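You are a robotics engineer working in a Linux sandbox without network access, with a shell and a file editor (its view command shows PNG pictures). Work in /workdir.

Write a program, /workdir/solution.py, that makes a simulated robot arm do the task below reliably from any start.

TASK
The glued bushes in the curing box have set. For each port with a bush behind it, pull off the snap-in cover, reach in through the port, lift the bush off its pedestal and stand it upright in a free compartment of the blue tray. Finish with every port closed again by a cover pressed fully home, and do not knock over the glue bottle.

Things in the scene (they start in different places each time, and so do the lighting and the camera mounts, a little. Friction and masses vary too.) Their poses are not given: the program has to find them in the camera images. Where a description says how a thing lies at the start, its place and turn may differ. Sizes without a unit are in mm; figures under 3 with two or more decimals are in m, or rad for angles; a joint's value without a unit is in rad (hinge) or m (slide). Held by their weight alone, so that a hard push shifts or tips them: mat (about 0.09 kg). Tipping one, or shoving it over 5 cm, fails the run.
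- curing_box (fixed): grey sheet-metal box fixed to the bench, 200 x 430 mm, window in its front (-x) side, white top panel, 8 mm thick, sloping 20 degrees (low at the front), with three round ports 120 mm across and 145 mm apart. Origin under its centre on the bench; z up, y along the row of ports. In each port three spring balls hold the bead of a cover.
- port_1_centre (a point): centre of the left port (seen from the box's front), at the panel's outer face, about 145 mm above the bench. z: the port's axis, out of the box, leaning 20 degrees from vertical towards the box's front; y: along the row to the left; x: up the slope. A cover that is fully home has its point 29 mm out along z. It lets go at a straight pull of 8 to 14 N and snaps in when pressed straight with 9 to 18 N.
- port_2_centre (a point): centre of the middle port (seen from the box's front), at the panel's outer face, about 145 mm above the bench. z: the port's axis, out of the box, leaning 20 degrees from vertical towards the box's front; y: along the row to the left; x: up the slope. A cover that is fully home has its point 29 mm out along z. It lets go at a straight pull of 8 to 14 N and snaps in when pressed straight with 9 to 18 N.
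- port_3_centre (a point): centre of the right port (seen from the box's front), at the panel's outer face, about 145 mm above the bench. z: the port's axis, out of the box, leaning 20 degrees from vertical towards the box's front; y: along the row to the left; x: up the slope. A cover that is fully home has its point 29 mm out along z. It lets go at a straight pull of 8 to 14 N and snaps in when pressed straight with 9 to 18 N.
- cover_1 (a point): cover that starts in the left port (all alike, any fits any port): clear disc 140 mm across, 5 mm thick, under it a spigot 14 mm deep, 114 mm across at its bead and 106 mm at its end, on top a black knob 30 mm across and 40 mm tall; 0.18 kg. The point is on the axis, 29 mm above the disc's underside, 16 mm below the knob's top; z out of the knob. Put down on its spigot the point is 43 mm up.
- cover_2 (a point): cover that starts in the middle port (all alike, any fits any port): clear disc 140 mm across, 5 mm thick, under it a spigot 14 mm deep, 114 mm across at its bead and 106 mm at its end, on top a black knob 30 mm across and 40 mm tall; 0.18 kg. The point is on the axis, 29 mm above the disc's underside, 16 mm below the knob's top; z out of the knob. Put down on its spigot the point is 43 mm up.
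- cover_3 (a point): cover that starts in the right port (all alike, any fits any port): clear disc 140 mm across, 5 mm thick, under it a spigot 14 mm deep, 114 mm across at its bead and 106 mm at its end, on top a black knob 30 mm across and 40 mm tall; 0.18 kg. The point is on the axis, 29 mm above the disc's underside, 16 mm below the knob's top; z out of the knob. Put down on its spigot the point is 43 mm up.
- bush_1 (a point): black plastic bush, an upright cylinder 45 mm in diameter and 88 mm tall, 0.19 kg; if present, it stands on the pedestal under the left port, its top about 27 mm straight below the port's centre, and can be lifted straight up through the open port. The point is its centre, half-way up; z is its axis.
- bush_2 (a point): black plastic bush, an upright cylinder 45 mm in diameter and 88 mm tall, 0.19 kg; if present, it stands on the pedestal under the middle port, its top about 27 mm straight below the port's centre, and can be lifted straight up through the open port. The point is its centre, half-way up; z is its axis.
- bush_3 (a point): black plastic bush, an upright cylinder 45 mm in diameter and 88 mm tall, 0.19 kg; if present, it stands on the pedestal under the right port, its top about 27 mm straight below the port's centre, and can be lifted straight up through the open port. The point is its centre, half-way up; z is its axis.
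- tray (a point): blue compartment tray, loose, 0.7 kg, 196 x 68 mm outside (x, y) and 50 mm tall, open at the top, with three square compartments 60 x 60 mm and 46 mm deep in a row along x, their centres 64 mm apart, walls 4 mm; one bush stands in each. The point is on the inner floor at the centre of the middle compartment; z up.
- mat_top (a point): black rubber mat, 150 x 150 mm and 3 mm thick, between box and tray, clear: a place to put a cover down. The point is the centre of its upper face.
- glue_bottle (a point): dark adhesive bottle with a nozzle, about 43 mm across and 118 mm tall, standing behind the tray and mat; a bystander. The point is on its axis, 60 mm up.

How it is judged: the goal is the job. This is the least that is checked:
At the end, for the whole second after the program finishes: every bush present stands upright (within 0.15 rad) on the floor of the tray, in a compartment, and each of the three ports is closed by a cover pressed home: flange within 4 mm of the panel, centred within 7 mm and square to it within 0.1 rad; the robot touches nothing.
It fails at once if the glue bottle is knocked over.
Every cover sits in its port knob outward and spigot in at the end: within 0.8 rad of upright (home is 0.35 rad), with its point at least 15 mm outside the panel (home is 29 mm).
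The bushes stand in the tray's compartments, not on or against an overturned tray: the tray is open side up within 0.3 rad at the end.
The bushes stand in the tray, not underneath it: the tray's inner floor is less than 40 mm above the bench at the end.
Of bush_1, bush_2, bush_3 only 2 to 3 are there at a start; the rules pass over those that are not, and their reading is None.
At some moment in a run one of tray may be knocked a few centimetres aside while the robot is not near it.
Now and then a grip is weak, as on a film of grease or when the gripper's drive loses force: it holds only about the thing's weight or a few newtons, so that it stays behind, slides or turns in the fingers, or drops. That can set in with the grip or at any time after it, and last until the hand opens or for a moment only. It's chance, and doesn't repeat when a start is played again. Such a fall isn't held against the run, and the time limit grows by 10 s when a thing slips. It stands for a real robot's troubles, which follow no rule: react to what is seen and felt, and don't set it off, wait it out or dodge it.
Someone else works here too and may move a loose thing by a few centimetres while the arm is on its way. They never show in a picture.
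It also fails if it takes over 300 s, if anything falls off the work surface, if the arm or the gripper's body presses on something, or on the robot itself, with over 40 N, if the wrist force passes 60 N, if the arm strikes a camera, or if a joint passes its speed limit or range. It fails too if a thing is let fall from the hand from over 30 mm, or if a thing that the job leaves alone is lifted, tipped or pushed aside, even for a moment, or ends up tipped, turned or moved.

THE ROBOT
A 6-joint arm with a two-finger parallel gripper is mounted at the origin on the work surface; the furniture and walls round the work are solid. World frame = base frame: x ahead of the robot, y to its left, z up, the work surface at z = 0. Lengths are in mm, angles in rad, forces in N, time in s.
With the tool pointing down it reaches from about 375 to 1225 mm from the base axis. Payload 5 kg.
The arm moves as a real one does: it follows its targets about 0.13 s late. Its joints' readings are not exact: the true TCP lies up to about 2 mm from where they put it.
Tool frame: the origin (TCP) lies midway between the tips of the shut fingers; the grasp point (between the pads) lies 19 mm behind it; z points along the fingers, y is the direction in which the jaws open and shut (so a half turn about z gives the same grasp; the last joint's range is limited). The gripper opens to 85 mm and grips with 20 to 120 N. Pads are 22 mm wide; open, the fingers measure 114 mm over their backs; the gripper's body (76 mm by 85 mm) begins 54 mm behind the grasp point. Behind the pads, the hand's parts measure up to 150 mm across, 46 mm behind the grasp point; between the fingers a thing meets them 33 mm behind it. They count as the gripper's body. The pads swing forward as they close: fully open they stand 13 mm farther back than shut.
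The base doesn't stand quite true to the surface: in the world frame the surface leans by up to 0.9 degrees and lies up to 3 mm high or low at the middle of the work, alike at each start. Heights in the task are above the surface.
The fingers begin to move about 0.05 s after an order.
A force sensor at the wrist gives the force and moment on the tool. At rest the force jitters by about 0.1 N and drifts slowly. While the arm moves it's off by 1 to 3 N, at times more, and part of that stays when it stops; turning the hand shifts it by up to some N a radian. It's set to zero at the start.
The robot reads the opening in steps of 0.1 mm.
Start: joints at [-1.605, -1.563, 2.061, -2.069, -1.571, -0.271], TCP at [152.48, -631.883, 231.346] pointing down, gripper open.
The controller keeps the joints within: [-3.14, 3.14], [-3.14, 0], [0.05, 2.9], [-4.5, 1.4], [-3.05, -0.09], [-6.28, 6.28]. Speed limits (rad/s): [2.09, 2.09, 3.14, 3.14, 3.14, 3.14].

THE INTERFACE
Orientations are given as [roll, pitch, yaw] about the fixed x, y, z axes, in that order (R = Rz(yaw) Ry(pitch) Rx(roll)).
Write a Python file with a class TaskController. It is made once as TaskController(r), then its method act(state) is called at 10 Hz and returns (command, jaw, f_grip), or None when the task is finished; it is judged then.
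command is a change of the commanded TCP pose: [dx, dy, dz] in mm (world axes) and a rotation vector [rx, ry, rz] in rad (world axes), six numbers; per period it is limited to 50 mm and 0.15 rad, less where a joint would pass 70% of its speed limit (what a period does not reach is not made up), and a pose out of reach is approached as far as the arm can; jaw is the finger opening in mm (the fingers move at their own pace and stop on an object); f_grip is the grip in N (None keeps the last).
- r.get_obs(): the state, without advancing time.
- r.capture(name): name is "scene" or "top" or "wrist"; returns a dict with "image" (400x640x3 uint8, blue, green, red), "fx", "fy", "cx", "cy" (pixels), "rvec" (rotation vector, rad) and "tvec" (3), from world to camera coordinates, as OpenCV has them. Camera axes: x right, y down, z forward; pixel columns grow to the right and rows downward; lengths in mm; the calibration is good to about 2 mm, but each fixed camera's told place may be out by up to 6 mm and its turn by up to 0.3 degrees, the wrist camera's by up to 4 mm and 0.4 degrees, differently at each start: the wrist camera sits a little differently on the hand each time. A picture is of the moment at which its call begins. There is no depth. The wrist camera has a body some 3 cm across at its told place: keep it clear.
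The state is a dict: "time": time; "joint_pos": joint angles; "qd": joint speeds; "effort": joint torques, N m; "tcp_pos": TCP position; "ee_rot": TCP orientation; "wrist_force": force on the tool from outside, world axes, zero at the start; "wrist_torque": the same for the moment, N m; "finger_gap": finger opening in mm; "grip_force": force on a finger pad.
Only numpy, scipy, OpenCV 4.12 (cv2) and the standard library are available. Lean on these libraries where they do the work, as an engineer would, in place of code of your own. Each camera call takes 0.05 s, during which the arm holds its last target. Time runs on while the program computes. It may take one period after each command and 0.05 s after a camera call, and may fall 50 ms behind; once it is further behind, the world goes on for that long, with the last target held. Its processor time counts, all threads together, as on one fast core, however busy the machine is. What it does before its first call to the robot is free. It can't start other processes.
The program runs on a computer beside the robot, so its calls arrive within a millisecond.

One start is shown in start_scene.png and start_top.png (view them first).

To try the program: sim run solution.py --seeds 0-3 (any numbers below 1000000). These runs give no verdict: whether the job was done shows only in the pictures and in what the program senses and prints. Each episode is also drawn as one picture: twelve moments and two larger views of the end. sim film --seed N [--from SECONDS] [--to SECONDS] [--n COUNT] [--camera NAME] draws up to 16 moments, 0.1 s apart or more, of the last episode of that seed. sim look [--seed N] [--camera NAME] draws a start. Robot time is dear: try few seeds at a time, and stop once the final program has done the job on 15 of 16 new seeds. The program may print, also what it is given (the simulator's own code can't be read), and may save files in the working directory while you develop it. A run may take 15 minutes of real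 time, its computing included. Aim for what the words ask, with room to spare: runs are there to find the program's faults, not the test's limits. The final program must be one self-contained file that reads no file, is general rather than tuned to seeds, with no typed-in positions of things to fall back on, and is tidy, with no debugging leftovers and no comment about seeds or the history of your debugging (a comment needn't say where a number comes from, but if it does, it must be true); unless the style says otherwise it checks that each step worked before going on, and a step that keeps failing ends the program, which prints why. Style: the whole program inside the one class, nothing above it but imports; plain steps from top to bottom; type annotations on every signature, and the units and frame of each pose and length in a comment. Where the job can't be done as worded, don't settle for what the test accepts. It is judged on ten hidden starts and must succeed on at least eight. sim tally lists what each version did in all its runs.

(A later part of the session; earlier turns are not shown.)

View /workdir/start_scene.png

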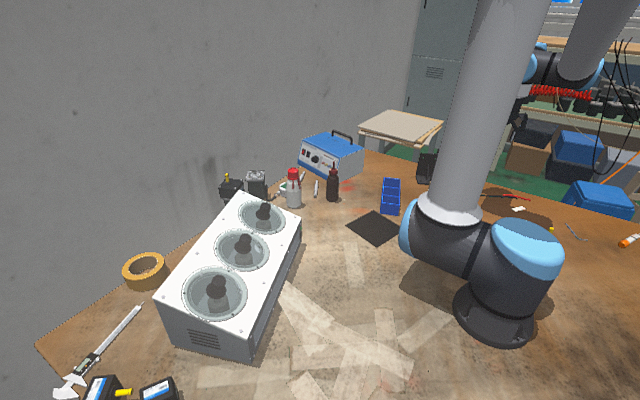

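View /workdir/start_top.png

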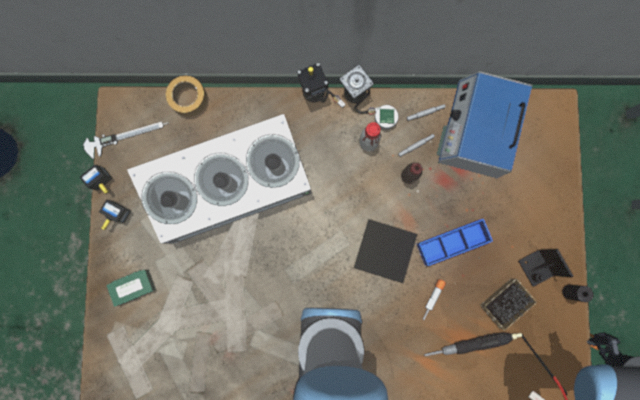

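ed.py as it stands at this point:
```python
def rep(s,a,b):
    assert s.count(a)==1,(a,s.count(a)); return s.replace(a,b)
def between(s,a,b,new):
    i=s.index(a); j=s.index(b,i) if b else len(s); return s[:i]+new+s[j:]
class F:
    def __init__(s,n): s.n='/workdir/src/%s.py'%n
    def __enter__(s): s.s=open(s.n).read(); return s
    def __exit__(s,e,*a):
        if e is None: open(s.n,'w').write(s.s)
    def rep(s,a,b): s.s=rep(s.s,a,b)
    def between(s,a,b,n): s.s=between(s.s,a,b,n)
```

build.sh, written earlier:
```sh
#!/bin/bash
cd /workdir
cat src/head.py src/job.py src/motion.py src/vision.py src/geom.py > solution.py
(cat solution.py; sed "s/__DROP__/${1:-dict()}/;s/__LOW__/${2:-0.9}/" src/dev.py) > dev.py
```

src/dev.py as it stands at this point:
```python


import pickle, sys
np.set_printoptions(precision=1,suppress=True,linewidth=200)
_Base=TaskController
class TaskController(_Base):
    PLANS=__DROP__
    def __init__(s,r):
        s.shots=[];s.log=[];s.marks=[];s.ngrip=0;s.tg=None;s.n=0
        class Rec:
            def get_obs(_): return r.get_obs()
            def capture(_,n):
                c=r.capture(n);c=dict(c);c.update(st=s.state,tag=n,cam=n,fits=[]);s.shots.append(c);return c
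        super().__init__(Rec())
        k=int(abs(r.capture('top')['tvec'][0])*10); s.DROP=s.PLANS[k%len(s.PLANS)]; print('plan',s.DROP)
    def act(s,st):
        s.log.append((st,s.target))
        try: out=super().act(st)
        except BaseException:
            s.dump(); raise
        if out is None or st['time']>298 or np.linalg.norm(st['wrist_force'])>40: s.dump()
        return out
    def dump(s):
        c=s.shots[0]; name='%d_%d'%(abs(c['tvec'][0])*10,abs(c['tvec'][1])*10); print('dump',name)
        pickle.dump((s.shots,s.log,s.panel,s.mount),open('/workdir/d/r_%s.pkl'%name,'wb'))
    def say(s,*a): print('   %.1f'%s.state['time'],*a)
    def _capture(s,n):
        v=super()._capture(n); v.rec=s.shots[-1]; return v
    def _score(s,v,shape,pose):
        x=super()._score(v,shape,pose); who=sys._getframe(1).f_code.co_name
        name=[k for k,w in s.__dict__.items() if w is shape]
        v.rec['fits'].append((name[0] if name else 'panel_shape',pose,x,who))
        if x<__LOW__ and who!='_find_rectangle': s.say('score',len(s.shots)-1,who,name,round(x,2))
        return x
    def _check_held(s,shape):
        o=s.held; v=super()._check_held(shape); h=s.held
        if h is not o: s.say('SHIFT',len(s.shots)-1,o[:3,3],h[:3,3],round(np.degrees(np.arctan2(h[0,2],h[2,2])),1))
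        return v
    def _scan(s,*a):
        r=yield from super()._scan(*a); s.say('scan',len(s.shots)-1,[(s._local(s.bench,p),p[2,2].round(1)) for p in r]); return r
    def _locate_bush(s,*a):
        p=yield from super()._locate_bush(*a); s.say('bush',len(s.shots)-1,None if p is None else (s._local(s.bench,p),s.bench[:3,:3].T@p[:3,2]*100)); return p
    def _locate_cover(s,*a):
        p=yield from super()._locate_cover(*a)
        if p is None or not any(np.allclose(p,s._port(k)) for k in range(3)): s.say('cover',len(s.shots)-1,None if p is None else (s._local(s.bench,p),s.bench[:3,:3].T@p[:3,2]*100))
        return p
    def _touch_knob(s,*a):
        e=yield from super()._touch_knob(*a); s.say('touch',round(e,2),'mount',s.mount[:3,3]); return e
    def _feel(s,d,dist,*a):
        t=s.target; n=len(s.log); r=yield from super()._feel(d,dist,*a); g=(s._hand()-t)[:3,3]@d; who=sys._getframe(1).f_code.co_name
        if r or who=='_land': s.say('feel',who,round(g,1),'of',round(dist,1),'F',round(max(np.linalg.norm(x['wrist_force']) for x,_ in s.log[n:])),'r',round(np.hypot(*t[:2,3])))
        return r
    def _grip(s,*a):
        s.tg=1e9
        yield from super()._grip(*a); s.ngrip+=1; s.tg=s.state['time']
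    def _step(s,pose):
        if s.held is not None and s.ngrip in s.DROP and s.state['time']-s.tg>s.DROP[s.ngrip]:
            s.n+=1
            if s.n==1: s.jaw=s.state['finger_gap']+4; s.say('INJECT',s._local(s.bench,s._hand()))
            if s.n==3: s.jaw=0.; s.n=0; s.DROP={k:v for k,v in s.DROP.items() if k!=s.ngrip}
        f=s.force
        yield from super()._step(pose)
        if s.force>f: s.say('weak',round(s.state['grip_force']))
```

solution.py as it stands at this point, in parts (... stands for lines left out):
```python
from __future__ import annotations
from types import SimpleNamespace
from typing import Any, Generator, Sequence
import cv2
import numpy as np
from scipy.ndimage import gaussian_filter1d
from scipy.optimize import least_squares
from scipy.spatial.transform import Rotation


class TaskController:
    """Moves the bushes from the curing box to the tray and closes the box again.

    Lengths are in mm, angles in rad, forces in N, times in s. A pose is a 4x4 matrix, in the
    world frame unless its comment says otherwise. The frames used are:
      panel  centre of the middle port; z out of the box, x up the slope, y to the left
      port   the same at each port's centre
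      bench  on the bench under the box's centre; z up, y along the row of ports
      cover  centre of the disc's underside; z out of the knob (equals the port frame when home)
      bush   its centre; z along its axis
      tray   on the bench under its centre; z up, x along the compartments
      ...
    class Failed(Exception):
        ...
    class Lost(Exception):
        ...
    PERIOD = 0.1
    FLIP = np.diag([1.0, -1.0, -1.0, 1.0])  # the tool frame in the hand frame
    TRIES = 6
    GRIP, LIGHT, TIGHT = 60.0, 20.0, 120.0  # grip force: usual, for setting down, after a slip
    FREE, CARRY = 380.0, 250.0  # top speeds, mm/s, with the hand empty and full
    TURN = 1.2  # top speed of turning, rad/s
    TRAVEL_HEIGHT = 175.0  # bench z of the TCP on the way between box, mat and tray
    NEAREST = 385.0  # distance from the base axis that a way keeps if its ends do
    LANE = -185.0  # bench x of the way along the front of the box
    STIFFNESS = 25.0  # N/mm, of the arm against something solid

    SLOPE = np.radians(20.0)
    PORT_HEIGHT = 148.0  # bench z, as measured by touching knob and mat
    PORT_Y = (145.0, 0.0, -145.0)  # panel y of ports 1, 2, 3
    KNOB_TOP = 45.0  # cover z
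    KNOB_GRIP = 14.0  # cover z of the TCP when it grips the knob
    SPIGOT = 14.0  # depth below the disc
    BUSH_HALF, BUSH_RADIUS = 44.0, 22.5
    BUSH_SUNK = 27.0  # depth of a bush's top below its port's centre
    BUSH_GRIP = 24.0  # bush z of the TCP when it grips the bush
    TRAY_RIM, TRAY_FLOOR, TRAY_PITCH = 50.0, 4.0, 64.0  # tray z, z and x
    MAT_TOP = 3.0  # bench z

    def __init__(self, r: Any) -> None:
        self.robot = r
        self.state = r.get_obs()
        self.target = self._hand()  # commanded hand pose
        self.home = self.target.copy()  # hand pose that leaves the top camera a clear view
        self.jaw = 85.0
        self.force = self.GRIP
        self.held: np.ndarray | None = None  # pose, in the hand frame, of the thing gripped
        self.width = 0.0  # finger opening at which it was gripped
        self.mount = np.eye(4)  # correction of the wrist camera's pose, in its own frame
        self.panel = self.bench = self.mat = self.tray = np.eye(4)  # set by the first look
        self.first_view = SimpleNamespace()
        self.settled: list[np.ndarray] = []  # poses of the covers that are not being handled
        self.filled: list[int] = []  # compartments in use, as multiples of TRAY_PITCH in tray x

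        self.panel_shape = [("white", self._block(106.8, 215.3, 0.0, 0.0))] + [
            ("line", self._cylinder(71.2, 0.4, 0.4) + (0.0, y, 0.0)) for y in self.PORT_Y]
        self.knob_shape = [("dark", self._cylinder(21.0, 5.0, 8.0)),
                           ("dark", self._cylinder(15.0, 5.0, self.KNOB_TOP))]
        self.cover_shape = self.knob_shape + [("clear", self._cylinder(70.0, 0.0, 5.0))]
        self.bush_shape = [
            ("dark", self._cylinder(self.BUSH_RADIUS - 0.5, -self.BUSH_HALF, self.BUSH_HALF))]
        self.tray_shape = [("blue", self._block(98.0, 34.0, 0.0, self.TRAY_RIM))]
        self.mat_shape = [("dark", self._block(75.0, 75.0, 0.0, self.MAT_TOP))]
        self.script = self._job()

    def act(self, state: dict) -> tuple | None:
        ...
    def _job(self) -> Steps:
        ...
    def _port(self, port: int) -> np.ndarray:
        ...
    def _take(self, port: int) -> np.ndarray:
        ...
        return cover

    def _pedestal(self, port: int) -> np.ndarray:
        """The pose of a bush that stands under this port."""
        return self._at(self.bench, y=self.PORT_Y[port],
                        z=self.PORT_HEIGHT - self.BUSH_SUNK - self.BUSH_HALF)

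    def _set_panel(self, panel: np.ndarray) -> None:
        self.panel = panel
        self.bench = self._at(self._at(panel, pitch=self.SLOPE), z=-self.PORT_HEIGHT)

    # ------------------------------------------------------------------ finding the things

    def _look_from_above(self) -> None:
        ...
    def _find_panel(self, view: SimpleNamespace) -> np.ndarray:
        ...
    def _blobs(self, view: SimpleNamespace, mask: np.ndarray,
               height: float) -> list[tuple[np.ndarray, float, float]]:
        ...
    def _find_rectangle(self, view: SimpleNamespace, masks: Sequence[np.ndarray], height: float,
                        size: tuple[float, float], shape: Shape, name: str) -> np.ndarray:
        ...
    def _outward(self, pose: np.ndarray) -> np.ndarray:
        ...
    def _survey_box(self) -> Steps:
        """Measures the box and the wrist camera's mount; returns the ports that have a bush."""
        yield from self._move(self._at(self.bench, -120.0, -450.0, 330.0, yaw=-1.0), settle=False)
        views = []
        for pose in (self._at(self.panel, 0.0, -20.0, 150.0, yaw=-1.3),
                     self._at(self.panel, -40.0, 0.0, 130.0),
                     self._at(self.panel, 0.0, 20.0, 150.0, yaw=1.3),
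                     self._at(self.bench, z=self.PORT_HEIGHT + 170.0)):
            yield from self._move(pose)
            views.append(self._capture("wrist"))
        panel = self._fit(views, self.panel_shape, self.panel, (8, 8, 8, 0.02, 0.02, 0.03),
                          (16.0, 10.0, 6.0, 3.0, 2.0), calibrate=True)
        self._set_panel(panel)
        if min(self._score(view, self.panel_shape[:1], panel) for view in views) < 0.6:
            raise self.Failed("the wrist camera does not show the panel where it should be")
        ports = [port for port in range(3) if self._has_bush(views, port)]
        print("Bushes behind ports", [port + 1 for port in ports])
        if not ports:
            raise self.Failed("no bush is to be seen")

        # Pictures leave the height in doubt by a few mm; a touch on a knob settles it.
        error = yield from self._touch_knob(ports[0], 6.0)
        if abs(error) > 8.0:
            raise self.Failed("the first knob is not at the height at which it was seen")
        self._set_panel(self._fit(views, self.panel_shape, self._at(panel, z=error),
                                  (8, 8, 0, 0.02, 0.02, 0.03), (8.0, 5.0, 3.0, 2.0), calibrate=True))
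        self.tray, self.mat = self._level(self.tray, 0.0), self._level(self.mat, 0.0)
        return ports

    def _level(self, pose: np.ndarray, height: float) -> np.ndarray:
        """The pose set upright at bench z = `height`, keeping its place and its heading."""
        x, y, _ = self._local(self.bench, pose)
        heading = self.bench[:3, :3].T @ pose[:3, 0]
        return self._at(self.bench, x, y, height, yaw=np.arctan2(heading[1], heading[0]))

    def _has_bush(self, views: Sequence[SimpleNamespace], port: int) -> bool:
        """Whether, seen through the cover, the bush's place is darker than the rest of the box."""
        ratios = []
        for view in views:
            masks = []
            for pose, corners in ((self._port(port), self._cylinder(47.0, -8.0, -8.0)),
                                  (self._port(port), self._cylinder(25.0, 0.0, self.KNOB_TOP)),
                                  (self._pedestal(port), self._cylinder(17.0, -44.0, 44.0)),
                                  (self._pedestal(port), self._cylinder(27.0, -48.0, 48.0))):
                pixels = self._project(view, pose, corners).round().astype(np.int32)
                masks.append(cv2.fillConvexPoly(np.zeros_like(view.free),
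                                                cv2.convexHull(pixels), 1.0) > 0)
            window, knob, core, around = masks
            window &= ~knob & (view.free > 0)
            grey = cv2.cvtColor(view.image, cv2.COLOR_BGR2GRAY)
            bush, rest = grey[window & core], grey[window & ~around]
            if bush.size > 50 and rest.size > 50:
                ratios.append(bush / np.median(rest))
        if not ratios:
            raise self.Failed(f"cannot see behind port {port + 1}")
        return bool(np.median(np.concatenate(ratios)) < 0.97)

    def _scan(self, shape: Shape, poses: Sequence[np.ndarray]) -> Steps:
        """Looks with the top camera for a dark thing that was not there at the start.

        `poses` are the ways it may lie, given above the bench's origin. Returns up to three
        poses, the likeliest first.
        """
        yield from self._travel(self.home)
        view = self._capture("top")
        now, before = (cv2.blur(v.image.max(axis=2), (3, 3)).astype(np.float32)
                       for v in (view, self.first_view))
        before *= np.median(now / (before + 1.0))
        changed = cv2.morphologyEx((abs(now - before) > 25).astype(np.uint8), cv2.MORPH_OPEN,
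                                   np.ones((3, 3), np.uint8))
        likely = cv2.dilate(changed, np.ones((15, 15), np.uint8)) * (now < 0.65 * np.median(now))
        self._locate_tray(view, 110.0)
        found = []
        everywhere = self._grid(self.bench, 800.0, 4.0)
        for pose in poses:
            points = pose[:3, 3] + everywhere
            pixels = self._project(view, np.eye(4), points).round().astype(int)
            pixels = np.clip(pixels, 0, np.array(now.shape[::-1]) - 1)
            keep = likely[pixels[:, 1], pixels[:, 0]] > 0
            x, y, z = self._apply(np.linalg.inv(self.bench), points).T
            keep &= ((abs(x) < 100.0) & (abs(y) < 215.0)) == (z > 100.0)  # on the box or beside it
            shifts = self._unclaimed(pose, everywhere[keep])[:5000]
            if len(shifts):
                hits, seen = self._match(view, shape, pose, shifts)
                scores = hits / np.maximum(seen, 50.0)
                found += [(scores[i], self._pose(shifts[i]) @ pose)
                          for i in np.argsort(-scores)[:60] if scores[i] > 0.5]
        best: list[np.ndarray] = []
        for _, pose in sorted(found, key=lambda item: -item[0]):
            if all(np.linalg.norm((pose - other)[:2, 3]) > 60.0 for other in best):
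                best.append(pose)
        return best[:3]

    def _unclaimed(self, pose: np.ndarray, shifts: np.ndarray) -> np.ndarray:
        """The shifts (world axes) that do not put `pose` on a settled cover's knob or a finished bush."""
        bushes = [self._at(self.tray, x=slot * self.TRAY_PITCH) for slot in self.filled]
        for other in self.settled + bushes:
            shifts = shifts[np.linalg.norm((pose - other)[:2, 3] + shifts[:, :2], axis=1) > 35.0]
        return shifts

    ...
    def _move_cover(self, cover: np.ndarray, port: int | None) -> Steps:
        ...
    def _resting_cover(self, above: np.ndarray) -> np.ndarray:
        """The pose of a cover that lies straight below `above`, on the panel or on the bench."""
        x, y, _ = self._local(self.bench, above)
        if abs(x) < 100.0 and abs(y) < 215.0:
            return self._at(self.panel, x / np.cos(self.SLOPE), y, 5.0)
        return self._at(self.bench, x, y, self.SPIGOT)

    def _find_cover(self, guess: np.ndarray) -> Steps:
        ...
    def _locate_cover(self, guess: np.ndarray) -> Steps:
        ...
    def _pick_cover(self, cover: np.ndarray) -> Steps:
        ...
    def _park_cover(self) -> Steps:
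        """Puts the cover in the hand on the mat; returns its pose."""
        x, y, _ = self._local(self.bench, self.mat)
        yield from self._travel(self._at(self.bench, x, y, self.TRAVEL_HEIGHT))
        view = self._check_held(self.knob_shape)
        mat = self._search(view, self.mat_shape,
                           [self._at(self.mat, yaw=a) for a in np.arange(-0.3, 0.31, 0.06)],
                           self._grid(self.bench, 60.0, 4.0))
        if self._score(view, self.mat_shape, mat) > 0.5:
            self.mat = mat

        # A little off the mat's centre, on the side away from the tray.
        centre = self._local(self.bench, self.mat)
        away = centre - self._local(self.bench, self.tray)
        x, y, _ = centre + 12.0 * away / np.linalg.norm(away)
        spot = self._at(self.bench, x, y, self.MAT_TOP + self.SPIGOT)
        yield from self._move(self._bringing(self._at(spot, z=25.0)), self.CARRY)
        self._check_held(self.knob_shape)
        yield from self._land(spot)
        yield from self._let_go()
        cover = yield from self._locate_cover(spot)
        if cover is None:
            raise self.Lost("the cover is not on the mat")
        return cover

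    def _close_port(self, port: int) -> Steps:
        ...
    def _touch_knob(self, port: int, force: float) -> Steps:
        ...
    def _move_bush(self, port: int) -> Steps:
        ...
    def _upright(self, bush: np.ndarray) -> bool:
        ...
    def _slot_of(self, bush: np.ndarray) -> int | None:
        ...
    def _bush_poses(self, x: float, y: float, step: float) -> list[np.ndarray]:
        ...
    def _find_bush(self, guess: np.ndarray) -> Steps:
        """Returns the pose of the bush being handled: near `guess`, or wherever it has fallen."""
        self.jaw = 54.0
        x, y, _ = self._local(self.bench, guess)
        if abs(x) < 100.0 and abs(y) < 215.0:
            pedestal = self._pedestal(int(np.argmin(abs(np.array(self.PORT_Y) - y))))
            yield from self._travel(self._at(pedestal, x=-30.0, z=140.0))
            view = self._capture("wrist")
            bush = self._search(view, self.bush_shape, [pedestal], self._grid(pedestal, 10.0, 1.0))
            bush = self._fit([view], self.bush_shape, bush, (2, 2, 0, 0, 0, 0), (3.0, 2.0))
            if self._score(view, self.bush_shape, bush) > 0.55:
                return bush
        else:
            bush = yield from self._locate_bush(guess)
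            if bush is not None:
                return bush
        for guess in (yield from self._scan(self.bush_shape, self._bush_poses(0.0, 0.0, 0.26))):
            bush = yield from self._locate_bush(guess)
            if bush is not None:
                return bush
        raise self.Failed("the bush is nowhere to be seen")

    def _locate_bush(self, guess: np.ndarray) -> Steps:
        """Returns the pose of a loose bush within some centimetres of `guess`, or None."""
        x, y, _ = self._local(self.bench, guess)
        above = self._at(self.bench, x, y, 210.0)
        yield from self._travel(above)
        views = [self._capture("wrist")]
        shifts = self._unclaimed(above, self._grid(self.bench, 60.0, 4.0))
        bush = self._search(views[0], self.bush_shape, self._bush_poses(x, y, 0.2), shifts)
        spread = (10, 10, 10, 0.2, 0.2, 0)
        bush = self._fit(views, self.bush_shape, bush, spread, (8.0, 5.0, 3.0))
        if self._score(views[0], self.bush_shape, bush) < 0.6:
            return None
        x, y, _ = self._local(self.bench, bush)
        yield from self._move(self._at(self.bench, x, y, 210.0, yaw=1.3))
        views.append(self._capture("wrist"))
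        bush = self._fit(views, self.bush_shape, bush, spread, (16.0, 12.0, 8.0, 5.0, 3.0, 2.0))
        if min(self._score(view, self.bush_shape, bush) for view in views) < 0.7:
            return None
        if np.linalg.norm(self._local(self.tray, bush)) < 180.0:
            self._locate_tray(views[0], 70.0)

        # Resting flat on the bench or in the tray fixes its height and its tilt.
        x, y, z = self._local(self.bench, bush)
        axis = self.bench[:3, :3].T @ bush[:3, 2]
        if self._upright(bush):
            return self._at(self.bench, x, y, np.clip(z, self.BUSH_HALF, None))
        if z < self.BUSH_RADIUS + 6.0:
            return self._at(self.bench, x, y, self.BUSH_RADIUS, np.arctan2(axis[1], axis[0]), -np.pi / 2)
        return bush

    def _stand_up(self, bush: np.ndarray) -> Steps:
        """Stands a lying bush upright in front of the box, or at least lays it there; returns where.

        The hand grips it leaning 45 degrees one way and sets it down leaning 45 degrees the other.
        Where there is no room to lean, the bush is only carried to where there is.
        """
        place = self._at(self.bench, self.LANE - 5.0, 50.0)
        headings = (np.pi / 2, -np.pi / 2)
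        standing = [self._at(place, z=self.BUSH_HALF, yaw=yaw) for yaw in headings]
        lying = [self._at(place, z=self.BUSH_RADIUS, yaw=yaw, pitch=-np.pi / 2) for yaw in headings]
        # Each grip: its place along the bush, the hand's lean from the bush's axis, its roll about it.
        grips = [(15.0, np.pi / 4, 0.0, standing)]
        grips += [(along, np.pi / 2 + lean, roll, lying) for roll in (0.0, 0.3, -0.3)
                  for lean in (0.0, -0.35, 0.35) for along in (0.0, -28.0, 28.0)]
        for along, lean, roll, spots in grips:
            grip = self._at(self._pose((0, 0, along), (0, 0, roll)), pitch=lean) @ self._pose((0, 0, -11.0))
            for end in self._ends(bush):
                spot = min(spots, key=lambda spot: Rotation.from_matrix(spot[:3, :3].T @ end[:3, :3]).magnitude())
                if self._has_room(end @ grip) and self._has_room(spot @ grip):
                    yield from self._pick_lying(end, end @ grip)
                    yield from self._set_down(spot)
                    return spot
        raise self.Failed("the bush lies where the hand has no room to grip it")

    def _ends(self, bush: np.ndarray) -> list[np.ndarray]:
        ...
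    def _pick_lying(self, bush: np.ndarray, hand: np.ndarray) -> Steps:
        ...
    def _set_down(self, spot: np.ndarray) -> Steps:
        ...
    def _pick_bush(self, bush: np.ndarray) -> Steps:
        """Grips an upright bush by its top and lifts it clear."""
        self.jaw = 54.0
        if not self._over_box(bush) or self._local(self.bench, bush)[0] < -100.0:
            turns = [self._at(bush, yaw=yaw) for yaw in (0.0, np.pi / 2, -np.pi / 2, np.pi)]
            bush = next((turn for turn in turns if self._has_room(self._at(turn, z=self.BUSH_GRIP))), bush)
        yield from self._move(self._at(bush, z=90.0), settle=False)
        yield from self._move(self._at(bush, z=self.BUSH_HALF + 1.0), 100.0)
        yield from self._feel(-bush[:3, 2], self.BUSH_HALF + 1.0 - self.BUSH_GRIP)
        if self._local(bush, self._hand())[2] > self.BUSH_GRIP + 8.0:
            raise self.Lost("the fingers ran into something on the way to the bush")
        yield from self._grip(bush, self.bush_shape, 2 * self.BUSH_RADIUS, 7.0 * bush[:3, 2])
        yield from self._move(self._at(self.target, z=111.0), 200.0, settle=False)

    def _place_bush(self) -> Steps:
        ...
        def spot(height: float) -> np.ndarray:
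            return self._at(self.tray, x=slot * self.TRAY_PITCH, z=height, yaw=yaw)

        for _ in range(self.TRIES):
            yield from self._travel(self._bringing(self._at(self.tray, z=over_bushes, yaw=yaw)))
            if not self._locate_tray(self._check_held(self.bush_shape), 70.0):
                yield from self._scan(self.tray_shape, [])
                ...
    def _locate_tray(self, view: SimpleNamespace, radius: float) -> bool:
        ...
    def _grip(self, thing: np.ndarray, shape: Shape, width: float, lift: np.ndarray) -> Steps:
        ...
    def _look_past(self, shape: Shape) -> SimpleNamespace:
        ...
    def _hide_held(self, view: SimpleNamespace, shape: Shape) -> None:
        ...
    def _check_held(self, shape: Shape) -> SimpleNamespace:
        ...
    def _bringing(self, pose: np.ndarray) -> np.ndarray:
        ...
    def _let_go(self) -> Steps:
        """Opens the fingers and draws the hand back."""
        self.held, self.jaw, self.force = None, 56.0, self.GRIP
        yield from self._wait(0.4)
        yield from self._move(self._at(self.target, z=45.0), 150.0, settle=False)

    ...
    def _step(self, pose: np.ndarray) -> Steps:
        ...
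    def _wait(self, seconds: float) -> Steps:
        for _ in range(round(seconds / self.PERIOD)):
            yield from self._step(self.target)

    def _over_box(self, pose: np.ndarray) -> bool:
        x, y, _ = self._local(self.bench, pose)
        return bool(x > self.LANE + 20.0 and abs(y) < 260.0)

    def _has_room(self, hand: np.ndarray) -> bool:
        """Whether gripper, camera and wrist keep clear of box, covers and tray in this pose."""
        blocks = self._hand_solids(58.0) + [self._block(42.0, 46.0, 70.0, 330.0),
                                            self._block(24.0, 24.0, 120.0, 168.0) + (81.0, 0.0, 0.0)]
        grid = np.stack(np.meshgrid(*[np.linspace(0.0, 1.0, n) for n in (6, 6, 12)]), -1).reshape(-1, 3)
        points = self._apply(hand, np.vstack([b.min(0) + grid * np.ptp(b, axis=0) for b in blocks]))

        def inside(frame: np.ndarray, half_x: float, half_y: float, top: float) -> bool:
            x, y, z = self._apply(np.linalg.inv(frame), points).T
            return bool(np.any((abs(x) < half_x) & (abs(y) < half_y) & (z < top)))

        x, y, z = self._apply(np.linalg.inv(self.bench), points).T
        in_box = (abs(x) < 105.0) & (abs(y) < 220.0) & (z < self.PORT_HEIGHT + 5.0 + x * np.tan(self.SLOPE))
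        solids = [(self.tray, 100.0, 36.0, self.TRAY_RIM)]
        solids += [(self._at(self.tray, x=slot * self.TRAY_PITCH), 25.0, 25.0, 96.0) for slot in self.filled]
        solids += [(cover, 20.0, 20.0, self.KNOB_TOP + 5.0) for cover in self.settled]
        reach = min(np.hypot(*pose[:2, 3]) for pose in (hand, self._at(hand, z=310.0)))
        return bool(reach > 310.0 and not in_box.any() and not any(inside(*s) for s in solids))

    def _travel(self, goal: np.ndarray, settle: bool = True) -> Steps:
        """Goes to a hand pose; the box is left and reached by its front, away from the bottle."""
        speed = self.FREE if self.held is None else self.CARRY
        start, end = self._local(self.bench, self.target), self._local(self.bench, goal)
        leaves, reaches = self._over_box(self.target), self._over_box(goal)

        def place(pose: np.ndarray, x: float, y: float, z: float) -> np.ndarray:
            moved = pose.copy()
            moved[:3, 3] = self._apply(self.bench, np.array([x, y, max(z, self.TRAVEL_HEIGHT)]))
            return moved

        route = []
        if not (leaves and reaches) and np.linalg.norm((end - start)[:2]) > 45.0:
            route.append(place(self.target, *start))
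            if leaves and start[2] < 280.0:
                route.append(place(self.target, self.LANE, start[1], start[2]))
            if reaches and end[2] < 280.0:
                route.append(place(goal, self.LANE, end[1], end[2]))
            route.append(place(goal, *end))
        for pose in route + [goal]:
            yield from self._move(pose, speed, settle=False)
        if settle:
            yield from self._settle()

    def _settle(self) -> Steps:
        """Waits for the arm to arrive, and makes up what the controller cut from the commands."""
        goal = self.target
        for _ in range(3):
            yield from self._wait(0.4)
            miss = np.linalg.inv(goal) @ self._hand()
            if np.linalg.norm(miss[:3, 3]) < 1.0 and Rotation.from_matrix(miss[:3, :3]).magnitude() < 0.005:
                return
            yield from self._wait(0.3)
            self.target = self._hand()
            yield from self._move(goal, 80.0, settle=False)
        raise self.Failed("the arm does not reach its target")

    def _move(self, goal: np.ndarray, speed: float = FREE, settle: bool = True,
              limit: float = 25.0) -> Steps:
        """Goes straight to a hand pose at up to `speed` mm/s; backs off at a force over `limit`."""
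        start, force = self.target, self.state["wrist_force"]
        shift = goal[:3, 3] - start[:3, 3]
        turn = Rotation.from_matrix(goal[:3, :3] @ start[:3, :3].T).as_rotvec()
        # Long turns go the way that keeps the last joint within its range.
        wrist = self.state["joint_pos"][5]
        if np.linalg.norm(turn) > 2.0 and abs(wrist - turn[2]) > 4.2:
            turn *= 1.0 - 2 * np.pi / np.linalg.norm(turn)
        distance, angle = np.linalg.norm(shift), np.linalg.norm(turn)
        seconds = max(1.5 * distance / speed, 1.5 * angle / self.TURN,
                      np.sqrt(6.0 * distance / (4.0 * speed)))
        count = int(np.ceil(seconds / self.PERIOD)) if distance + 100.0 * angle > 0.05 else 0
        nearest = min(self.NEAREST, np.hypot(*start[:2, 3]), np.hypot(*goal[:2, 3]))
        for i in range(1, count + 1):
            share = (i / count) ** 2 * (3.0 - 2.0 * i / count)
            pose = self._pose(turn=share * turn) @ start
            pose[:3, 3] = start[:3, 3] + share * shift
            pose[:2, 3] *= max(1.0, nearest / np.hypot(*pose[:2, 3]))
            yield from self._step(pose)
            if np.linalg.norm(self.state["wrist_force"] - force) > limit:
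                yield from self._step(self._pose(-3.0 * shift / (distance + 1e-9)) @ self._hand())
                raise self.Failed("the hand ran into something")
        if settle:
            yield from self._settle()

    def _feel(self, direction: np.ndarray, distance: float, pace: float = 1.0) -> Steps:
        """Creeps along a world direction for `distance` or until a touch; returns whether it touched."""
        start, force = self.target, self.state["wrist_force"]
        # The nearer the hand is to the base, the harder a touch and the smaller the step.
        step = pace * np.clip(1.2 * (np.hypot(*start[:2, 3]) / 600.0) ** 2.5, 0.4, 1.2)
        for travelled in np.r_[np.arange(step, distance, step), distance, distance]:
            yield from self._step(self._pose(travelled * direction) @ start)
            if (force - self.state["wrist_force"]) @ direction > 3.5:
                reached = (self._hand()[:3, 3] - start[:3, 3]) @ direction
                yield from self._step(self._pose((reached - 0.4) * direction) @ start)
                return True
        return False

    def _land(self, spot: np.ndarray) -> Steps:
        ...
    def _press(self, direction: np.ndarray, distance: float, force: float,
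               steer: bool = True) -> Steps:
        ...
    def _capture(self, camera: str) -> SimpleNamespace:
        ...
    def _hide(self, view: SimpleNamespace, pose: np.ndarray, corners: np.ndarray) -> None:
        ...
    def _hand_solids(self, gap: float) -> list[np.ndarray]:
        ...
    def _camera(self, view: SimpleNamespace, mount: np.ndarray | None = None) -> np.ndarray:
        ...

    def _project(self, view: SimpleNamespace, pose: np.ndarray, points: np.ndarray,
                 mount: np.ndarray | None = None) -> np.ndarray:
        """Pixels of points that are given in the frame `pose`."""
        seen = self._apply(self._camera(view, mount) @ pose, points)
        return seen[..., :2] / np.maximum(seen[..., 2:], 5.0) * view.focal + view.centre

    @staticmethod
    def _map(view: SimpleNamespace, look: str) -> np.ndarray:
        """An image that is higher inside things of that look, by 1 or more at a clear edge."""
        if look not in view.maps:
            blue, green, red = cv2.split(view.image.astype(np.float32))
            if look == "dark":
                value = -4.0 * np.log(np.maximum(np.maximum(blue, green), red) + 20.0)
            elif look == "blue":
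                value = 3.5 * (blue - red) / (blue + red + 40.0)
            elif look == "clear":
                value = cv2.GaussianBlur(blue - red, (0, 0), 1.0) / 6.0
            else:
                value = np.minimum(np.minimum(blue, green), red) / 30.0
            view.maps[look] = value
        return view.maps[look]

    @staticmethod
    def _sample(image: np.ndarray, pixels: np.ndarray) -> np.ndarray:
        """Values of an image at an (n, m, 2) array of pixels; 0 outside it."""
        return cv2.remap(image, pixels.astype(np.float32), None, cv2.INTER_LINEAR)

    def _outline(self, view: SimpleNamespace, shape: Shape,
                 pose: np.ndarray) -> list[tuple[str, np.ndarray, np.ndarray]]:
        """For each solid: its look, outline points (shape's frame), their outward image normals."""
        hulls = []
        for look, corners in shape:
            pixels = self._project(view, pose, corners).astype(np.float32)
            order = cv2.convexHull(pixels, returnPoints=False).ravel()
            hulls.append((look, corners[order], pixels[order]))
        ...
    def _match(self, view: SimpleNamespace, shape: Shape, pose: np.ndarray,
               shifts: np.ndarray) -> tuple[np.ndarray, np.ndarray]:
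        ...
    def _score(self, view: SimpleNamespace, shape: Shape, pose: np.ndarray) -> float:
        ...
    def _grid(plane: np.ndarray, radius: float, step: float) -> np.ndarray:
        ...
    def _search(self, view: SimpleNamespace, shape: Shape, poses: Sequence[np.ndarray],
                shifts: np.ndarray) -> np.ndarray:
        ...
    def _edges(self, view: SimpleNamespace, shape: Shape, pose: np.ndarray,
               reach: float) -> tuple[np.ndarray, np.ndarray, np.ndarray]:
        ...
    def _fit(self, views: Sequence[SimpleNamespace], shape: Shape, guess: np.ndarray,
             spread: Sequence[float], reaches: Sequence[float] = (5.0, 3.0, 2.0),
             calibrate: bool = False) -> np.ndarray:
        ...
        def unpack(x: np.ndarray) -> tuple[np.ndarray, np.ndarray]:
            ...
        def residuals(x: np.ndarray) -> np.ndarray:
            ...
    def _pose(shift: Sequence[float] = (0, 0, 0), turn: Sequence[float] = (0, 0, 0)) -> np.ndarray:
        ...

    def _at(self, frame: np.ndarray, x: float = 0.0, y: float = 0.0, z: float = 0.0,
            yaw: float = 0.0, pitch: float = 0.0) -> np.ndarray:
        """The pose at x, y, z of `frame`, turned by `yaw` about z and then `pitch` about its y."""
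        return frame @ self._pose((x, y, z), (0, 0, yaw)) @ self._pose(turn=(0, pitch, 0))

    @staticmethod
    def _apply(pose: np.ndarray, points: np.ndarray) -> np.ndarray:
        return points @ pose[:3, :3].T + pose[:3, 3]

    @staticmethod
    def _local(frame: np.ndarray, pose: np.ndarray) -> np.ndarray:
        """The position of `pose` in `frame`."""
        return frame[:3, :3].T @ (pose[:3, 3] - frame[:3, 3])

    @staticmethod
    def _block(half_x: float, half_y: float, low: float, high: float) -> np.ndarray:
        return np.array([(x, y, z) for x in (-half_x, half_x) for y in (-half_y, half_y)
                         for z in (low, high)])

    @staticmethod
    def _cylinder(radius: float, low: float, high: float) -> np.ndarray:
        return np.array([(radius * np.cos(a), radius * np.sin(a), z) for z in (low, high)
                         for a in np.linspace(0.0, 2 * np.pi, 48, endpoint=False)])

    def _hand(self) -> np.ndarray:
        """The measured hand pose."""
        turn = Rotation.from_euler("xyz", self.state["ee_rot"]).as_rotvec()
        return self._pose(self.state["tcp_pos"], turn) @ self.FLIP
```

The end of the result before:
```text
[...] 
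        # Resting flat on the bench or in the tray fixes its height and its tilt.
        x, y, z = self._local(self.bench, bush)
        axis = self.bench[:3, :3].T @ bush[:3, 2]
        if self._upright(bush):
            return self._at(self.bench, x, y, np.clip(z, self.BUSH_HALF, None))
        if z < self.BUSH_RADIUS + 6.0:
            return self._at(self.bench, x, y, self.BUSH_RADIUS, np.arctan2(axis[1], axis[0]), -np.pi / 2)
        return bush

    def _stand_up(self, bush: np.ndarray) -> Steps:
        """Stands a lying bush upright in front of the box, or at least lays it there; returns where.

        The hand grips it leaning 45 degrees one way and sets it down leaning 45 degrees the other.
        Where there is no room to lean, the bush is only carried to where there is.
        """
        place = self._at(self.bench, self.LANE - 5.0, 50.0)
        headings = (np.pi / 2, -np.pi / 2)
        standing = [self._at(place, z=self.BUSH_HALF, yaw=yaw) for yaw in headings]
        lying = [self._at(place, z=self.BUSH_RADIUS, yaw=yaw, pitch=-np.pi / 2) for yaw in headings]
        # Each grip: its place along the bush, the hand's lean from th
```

```bash
cd /workdir; python3 - <<'E'
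from ed import *
with F('motion') as f:
    f.rep("        return bool(x > self.LANE + 20.0 and abs(y) < 260.0)","        return bool(abs(x) < self.BOX_HALF[0] and abs(y) < self.BOX_HALF[1])")
    f.between("    def _has_room","    def _travel",'''    def _has_room(self, hand: np.ndarray) -> bool:
        """Whether gripper, camera and wrist keep clear of box, knobs and tray at this hand pose."""
        wrist = self._block(42.0, 46.0, 70.0, 330.0)  # this and the camera: in the hand frame
        camera = self._block(24.0, 24.0, 120.0, 168.0) + (81.0, 0.0, 0.0)
        grid = np.mgrid[0:1:6j, 0:1:6j, 0:1:12j].reshape(3, -1).T
        points = self._apply(hand, np.vstack([block.min(axis=0) + grid * np.ptp(block, axis=0)
                                              for block in self._hand_solids(58.0) + [wrist, camera]]))
        slope = self._apply(np.linalg.inv(self.bench), points)[:, 0] * np.tan(self.SLOPE)
        # Each obstacle: a frame and, in that frame, its half sizes in x and y and its top.
        obstacles = [(self.bench, *np.add(self.BOX_HALF, 5.0), self.PORT_HEIGHT + slope + 5.0),
                     (self.tray, *np.add(self.TRAY_HALF, 2.0), self.TRAY_RIM)]
        obstacles += [(place, 25.0, 25.0, 96.0) for place in self._filled_places()]
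        obstacles += [(cover, 20.0, 20.0, self.KNOB_TOP + 5.0) for cover in self.settled]
        for frame, half_x, half_y, top in obstacles:
            x, y, z = self._apply(np.linalg.inv(frame), points).T
            if np.any((abs(x) < half_x) & (abs(y) < half_y) & (z < top)):
                return False
        return all(np.hypot(*pose[:2, 3]) > 310.0 for pose in (hand, self._at(hand, z=310.0)))

''')
    f.rep('''        def place(pose: np.ndarray, x: float, y: float, z: float) -> np.ndarray:
''','''        def place(pose: np.ndarray, x: float, y: float, z: float) -> np.ndarray:
            """The pose moved to bench x, y, z, but no lower than the travelling height."""
''')
    f.rep("if leaves and start[2] < 280.0:","if leaves:");f.rep("if reaches and end[2] < 280.0:","if reaches:")
    f.rep('''            if np.linalg.norm(miss[:3, 3]) < 1.0 and Rotation.from_matrix(miss[:3, :3]).magnitude() < 0.005:''','''            if np.linalg.norm(miss[:3, 3]) < 1.0 and self._angle(miss) < 0.005:''')
    f.rep("np.sqrt(6.0 * distance / (4.0 * speed)))","np.sqrt(1.5 * distance / speed))")
    f.rep('''"""Creeps along a world direction for `distance` or until a touch; returns whether it touched."""''','''"""Creeps along a world direction for `distance`; stops and returns True at a touch."""''')
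with F('geom') as f:
    f.rep('''    @staticmethod
    def _block(half_x: float, half_y: float, low: float, high: float) -> np.ndarray:
''','''    @staticmethod
    def _angle(pose: np.ndarray) -> float:
        return float(Rotation.from_matrix(pose[:3, :3]).magnitude())

    @staticmethod
    def _block(half_x: float, half_y: float, low: float, high: float) -> np.ndarray:
        """Corners of a block about the z axis, from z = `low` to `high`."""
''')
    f.rep('''high: float) -> np.ndarray:
        return np.array([(radius''','''high: float) -> np.ndarray:
        """Points on the two rims of a cylinder about the z axis, from z = `low` to `high`."""
        return np.array([(radius''')
    f.rep('''points: np.ndarray) -> np.ndarray:
''','''points: np.ndarray) -> np.ndarray:
        """Points given in the frame `pose`, expressed in that pose's parent frame."""
''')
with F('head') as f:
    f.rep("    PORT_Y =","    BOX_HALF = (100.0, 215.0)  # half sizes in bench x and y\n    PORT_Y =")
    f.rep("    MAT_TOP =","    TRAY_HALF = (98.0, 34.0)  # half sizes in tray x and y\n    MAT_TOP =")
    f.rep("self._block(98.0, 34.0,","self._block(*self.TRAY_HALF,")
    f.rep("BUSH_HALF, BUSH_RADIUS = 44.0, 22.5","BUSH_HALF, BUSH_RADIUS = 44.0, 22.5  # in the bush frame: half its height, its radius")
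    f.rep("# depth below the disc","# its depth below the disc, along cover z")
    f.rep("        self.jaw = 85.0\n        self.force = self.GRIP\n","        self.jaw = 85.0  # commanded finger opening\n        self.force = self.GRIP  # commanded grip force\n")
    f.rep("        self.panel_shape =","        # Outlines as the cameras see them, each in the frame of its thing.\n        self.panel_shape =")
    f.rep("        self.first_view = SimpleNamespace()\n","        self.first_view = SimpleNamespace()  # the top camera's picture at the start\n")
    f.rep('''world frame unless its comment says otherwise. The frames used are:''','''world frame unless its comment says otherwise; `_at(frame, x, y, z)` is the pose at x, y, z
    of that frame. The frames used are:''')
    f.rep("      hand   the","      mat    on the bench under its centre; z up\n      hand   the")
with F('job') as f:
    f.rep('''        ports = [port for port in range(3) if self._has_bush(views, port)]
        print("Bushes behind ports", [port + 1 for port in ports])
        if not ports:
            raise self.Failed("no bush is to be seen")
''','''        ports = [port for port in range(3) if self._shade(views, port) < 0.97]
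        print("Bushes behind ports", [port + 1 for port in ports])
        if not ports:
            raise self.Failed("no bush is to be seen")
''')
    f.rep('''    def _has_bush(self, views: Sequence[SimpleNamespace], port: int) -> bool:
        """Whether, seen through the cover, the bush's place is darker than the rest of the box."""''','''    def _shade(self, views: Sequence[SimpleNamespace], port: int) -> float:
        """Brightness of the bush's place over that of the box's inside, seen through the cover.

        A bush is darker than the inside; a bare pedestal is lighter.
        """''')
    f.rep("return bool(np.median(np.concatenate(ratios)) < 0.97)","return float(np.median(np.concatenate(ratios)))")
    f.rep("    def _scan(",'''    def _look_again(self) -> Steps:
        """Takes the arm out of the way; returns a top picture, in which the tray is found anew."""
        yield from self._travel(self.home)
        view = self._capture("top")
        self._locate_tray(view, 110.0)
        return view

    def _scan(''')
    f.rep('''        yield from self._travel(self.home)
        view = self._capture("top")
        now,''','''        view = yield from self._look_again()
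        now,''')
    f.rep('''np.median(now))
        self._locate_tray(view, 110.0)
''','''np.median(now))
''')
    f.rep("(now < 0.65 * np.median(now))","(now < 0.8 * np.median(now))")
    f.rep('''            keep &= ((abs(x) < 100.0) & (abs(y) < 215.0)) == (z > 100.0)  # on the box or beside it
''','''            on_box = (abs(x) < self.BOX_HALF[0]) & (abs(y) < self.BOX_HALF[1])
            keep &= on_box == (z > 100.0)
''')
    f.rep("yield from self._scan(self.tray_shape, [])","yield from self._look_again()")
    f.between('''        """The shifts (world axes) that do not put''',"            shifts = shifts[",'''        """The shifts (world axes) that keep `pose` off settled covers' knobs and finished bushes."""
        for other in self.settled + self._filled_places():
''')
    f.rep("    def _set_panel",'''    def _filled_places(self) -> list[np.ndarray]:
        """The tray frame, shifted to each compartment that holds a bush."""
        return [self._at(self.tray, x=slot * self.TRAY_PITCH) for slot in self.filled]

    def _set_panel''')
    f.rep("        if abs(x) < 100.0 and abs(y) < 215.0:\n            return self._at(self.panel","        if self._over_box(above):\n            return self._at(self.panel")
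    f.rep('''        x, y, _ = self._local(self.bench, guess)
        if abs(x) < 100.0 and abs(y) < 215.0:
            pedestal =''','''        if self._over_box(guess):
            y = self._local(self.bench, guess)[1]
            pedestal =''')
    f.rep('raise self.Failed("the bush is nowhere to be seen")','raise self.Failed("the bush is neither on its pedestal nor to be seen on the bench")')
    f.rep("if not self._over_box(bush) or self._local(self.bench, bush)[0] < -100.0:","if not self._over_box(bush):")
    f.between("        # A little off the mat's centre","        yield from self._move(self._bringing(self._at(spot, z=25",'''        self._locate_tray(view, 70.0)

        # The spot is the mat's centre, unless the box or the tray comes too near to that.
        places = self.mat[:3, 3] + self._grid(self.bench, 18.0, 2.0)
        room = np.full(len(places), 85.0)  # from each place to the nearest wall, at most 85
        for frame, half in ((self.bench, self.BOX_HALF), (self.tray, self.TRAY_HALF)):
            beyond = abs(self._apply(np.linalg.inv(frame), places)[:, :2]) - half
            room = np.minimum(room, np.linalg.norm(np.maximum(beyond, 0.0), axis=1))
        best = np.argmax(room - 0.2 * np.linalg.norm(places - self.mat[:3, 3], axis=1))
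        x, y, _ = self._local(self.bench, self._pose(places[best]))
        spot = self._at(self.bench, x, y, self.MAT_TOP + self.SPIGOT)
''')
    f.rep("            self.mat = mat\n\n","            self.mat = mat\n")
    f.rep("None, 56.0, self.GRIP","None, 54.0, self.GRIP")
    f.rep("spot = min(spots, key=lambda spot: Rotation.from_matrix(spot[:3, :3].T @ end[:3, :3]).magnitude())","spot = spots[np.argmin([self._angle(np.linalg.inv(end) @ s) for s in spots])]")
    f.between("        found = []\n        everywhere","        everywhere =","        scores, found = [], []\n")
    f.between("                scores = hits /","        return best[:3]",'''                shares = hits / np.maximum(seen, 50.0)
                for i in np.argsort(-shares)[:60]:
                    scores.append(shares[i])
                    found.append(self._pose(shifts[i]) @ pose)
        best: list[np.ndarray] = []
        for i in np.argsort(scores)[::-1]:
            apart = all(np.linalg.norm((found[i] - other)[:2, 3]) > 60.0 for other in best)
            if scores[i] > 0.5 and apart:
                best.append(found[i])
''')
with F('dev') as f:
    f.rep("    def _grip","    def _shade(s,*a):\n        x=super()._shade(*a); print('shade %.2f'%x,end=' '); return x\n    def _grip")
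E
./build.sh "[{}]" 0.8; time sim run dev.py --seeds 106,110,111,122
```

```text
seed 106: ran (127.32 s, 1.27 s of it while the program computed)
  peaks (forces smoothed over 0.04 s; joint_speed as a share of its limit): {'wrist_N': 30.3, 'joint_speed': 0.44}; upsets: ['tray knocked at 58.9 s']
  printed:
    plan {}
    shade 0.76 shade 0.71 shade 1.18 Bushes behind ports [1, 2]
       15.9 touch 2.21 mount [-0.5  1.1 -4.2]
       31.1 feel _land 5.6 of 12.0 F 15 r 448
       33.1 cover 11 (array([-252.5, -141.2,   16.7]), array([  0.,  -0., 100.]))
       41.5 score 14 _check_held ['bush_shape'] 0.7
       41.5 score 14 _check_held ['bush_shape'] 0.75
       47.2 score 15 _check_held ['bush_shape'] 0.71
       56.2 feel _land 7.0 of 12.0 F 3 r 520
       79.6 touch -0.22 mount [-0.3  1.1 -2. ]
       91.0 score 28 _check_held ['bush_shape'] 0.77
       99.5 feel _land 6.7 of 12.0 F 8 r 577
       104.6 cover 32 (array([-252.5, -141.2,   16.8]), array([  0.,  -0., 100.]))
       125.6 touch -0.83 mount [-0.3  1.1 -2. ]
    Done at 126.0 s: 2 bushes moved, all ports closed.
    dump 228_5716
seed 110: ran (146.42 s, 1.68 s of it while the program computed)
  peaks (forces smoothed over 0.04 s; joint_speed as a share of its limit): {'wrist_N': 27.24, 'joint_speed': 0.46}; upsets: ['tray knocked at 43.7 s']
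  printed:
    plan {}
    shade 0.70 shade 0.63 shade 1.33 Bushes behind ports [1, 2]
       15.9 touch 2.68 mount [-0.9  3.7 -4.6]
       20.7 weak 27
       22.1 score 8 _check_held ['knob_shape'] 0.13
       22.1 SHIFT 8 [  0.2  -0.5 -14.2] [  2.5  -0.5 -31.9] -4.0
       22.5 feel _grip 1.1 of 16.0 F 3 r 681
    22.5 s: the grip is weak
       28.9 weak 41
       29.8 score 12 _check_held ['knob_shape'] 0.13
       29.8 SHIFT 12 [  0.   -0.4 -14.1] [  3.4  -0.4 -39.4] -23.9
       30.2 feel _grip 1.0 of 16.0 F 4 r 681
    30.2 s: the grip is weak
       47.6 feel _land 5.3 of 12.0 F 4 r 440
       49.6 cover 19 (array([-257.7, -312.7,   17.8]), array([ -0.,  -0., 100.]))
       58.7 score 22 _check_held ['bush_shape'] 0.77
       73.5 feel _land 6.4 of 12.0 F 9 r 601
       97.0 touch -0.31 mount [-0.6  3.5 -1.9]
       117.8 feel _land 5.6 of 12.0 F 5 r 660
       119.8 score 39 _place_bush ['bush_shape'] 0.79
       122.7 cover 40 (array([-257.8, -312.7,   17.5]), array([ -0.,  -0., 100.]))
       144.7 touch -1.04 mount [-0.6  3.5 -1.9]
    Done at 145.1 s: 2 bushes moved, all ports closed.
    dump 93_5652
seed 111: ran (129.86 s, 1.31 s of it while the program computed)
  peaks (forces smoothed over 0.04 s; joint_speed as a share of its limit): {'wrist_N': 26.52, 'joint_speed': 0.44}; upsets: ['tray knocked at 26.1 s']
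  printed:
    plan {}
    shade 0.77 shade 0.74 shade 1.25 Bushes behind ports [1, 2]
       15.9 touch 2.23 mount [-0.5  2.2 -3.2]
       31.8 feel _land 5.7 of 12.0 F 5 r 498
       33.8 cover 11 (array([-281.5, -331.5,   16.9]), array([  0.,  -0., 100.]))
       57.2 feel _land 7.3 of 12.0 F 8 r 606
       80.8 touch -0.1 mount [-0.   2.1 -1. ]
       87.4 score 27 _check_held ['bush_shape'] 0.75
       87.4 score 27 _check_held ['bush_shape'] 0.75
       101.3 feel _land 6.6 of 12.0 F 5 r 665
       106.5 cover 32 (array([-281.6, -331.5,   17. ]), array([  0.,  -0., 100.]))
       128.2 touch -0.73 mount [-0.   2.1 -1. ]
    Done at 128.6 s: 2 bushes moved, all ports closed.
    dump 384_5711
seed 122: ran (122.36 s, 1.41 s of it while the program computed)
  peaks (forces smoothed over 0.04 s; joint_speed as a share of its limit): {'wrist_N': 28.31, 'joint_speed': 0.43}; upsets: ['tray was moved 25 mm at 25.9 s', 'tray knocked at 56.3 s']
  printed:
    plan {}
    shade 1.29 shade 0.64 shade 0.76 Bushes behind ports [2, 3]
       15.6 touch 2.11 mount [-0.3  2.  -0.5]
       29.5 feel _land 4.6 of 12.0 F 10 r 503
       31.5 cover 11 (array([-169.8, -248.8,   17.7]), array([ -0.,  -0., 100.]))
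       53.6 feel _land 7.7 of 12.0 F 13 r 565
       76.4 touch -0.41 mount [-0.1  1.6  1.6]
       95.3 feel _land 5.3 of 12.0 F 2 r 608
       100.2 cover 32 (array([-169.8, -248.8,   17.9]), array([ -0.,  -0., 100.]))
       120.7 touch -1.04 mount [-0.1  1.6  1.6]
    Done at 121.1 s: 2 bushes moved, all ports closed.
    dump 70_5431
seed 106 drawn, picture: /workdir/pics/film_22_106.png
seed 110 drawn, picture: /workdir/pics/film_22_110.png
seed 111 drawn, picture: /workdir/pics/film_22_111.png
seed 122 drawn, picture: /workdir/pics/film_22_122.png
4 run

real	5m49.282s
user	0m0.047s
sys	0m0.008s
```

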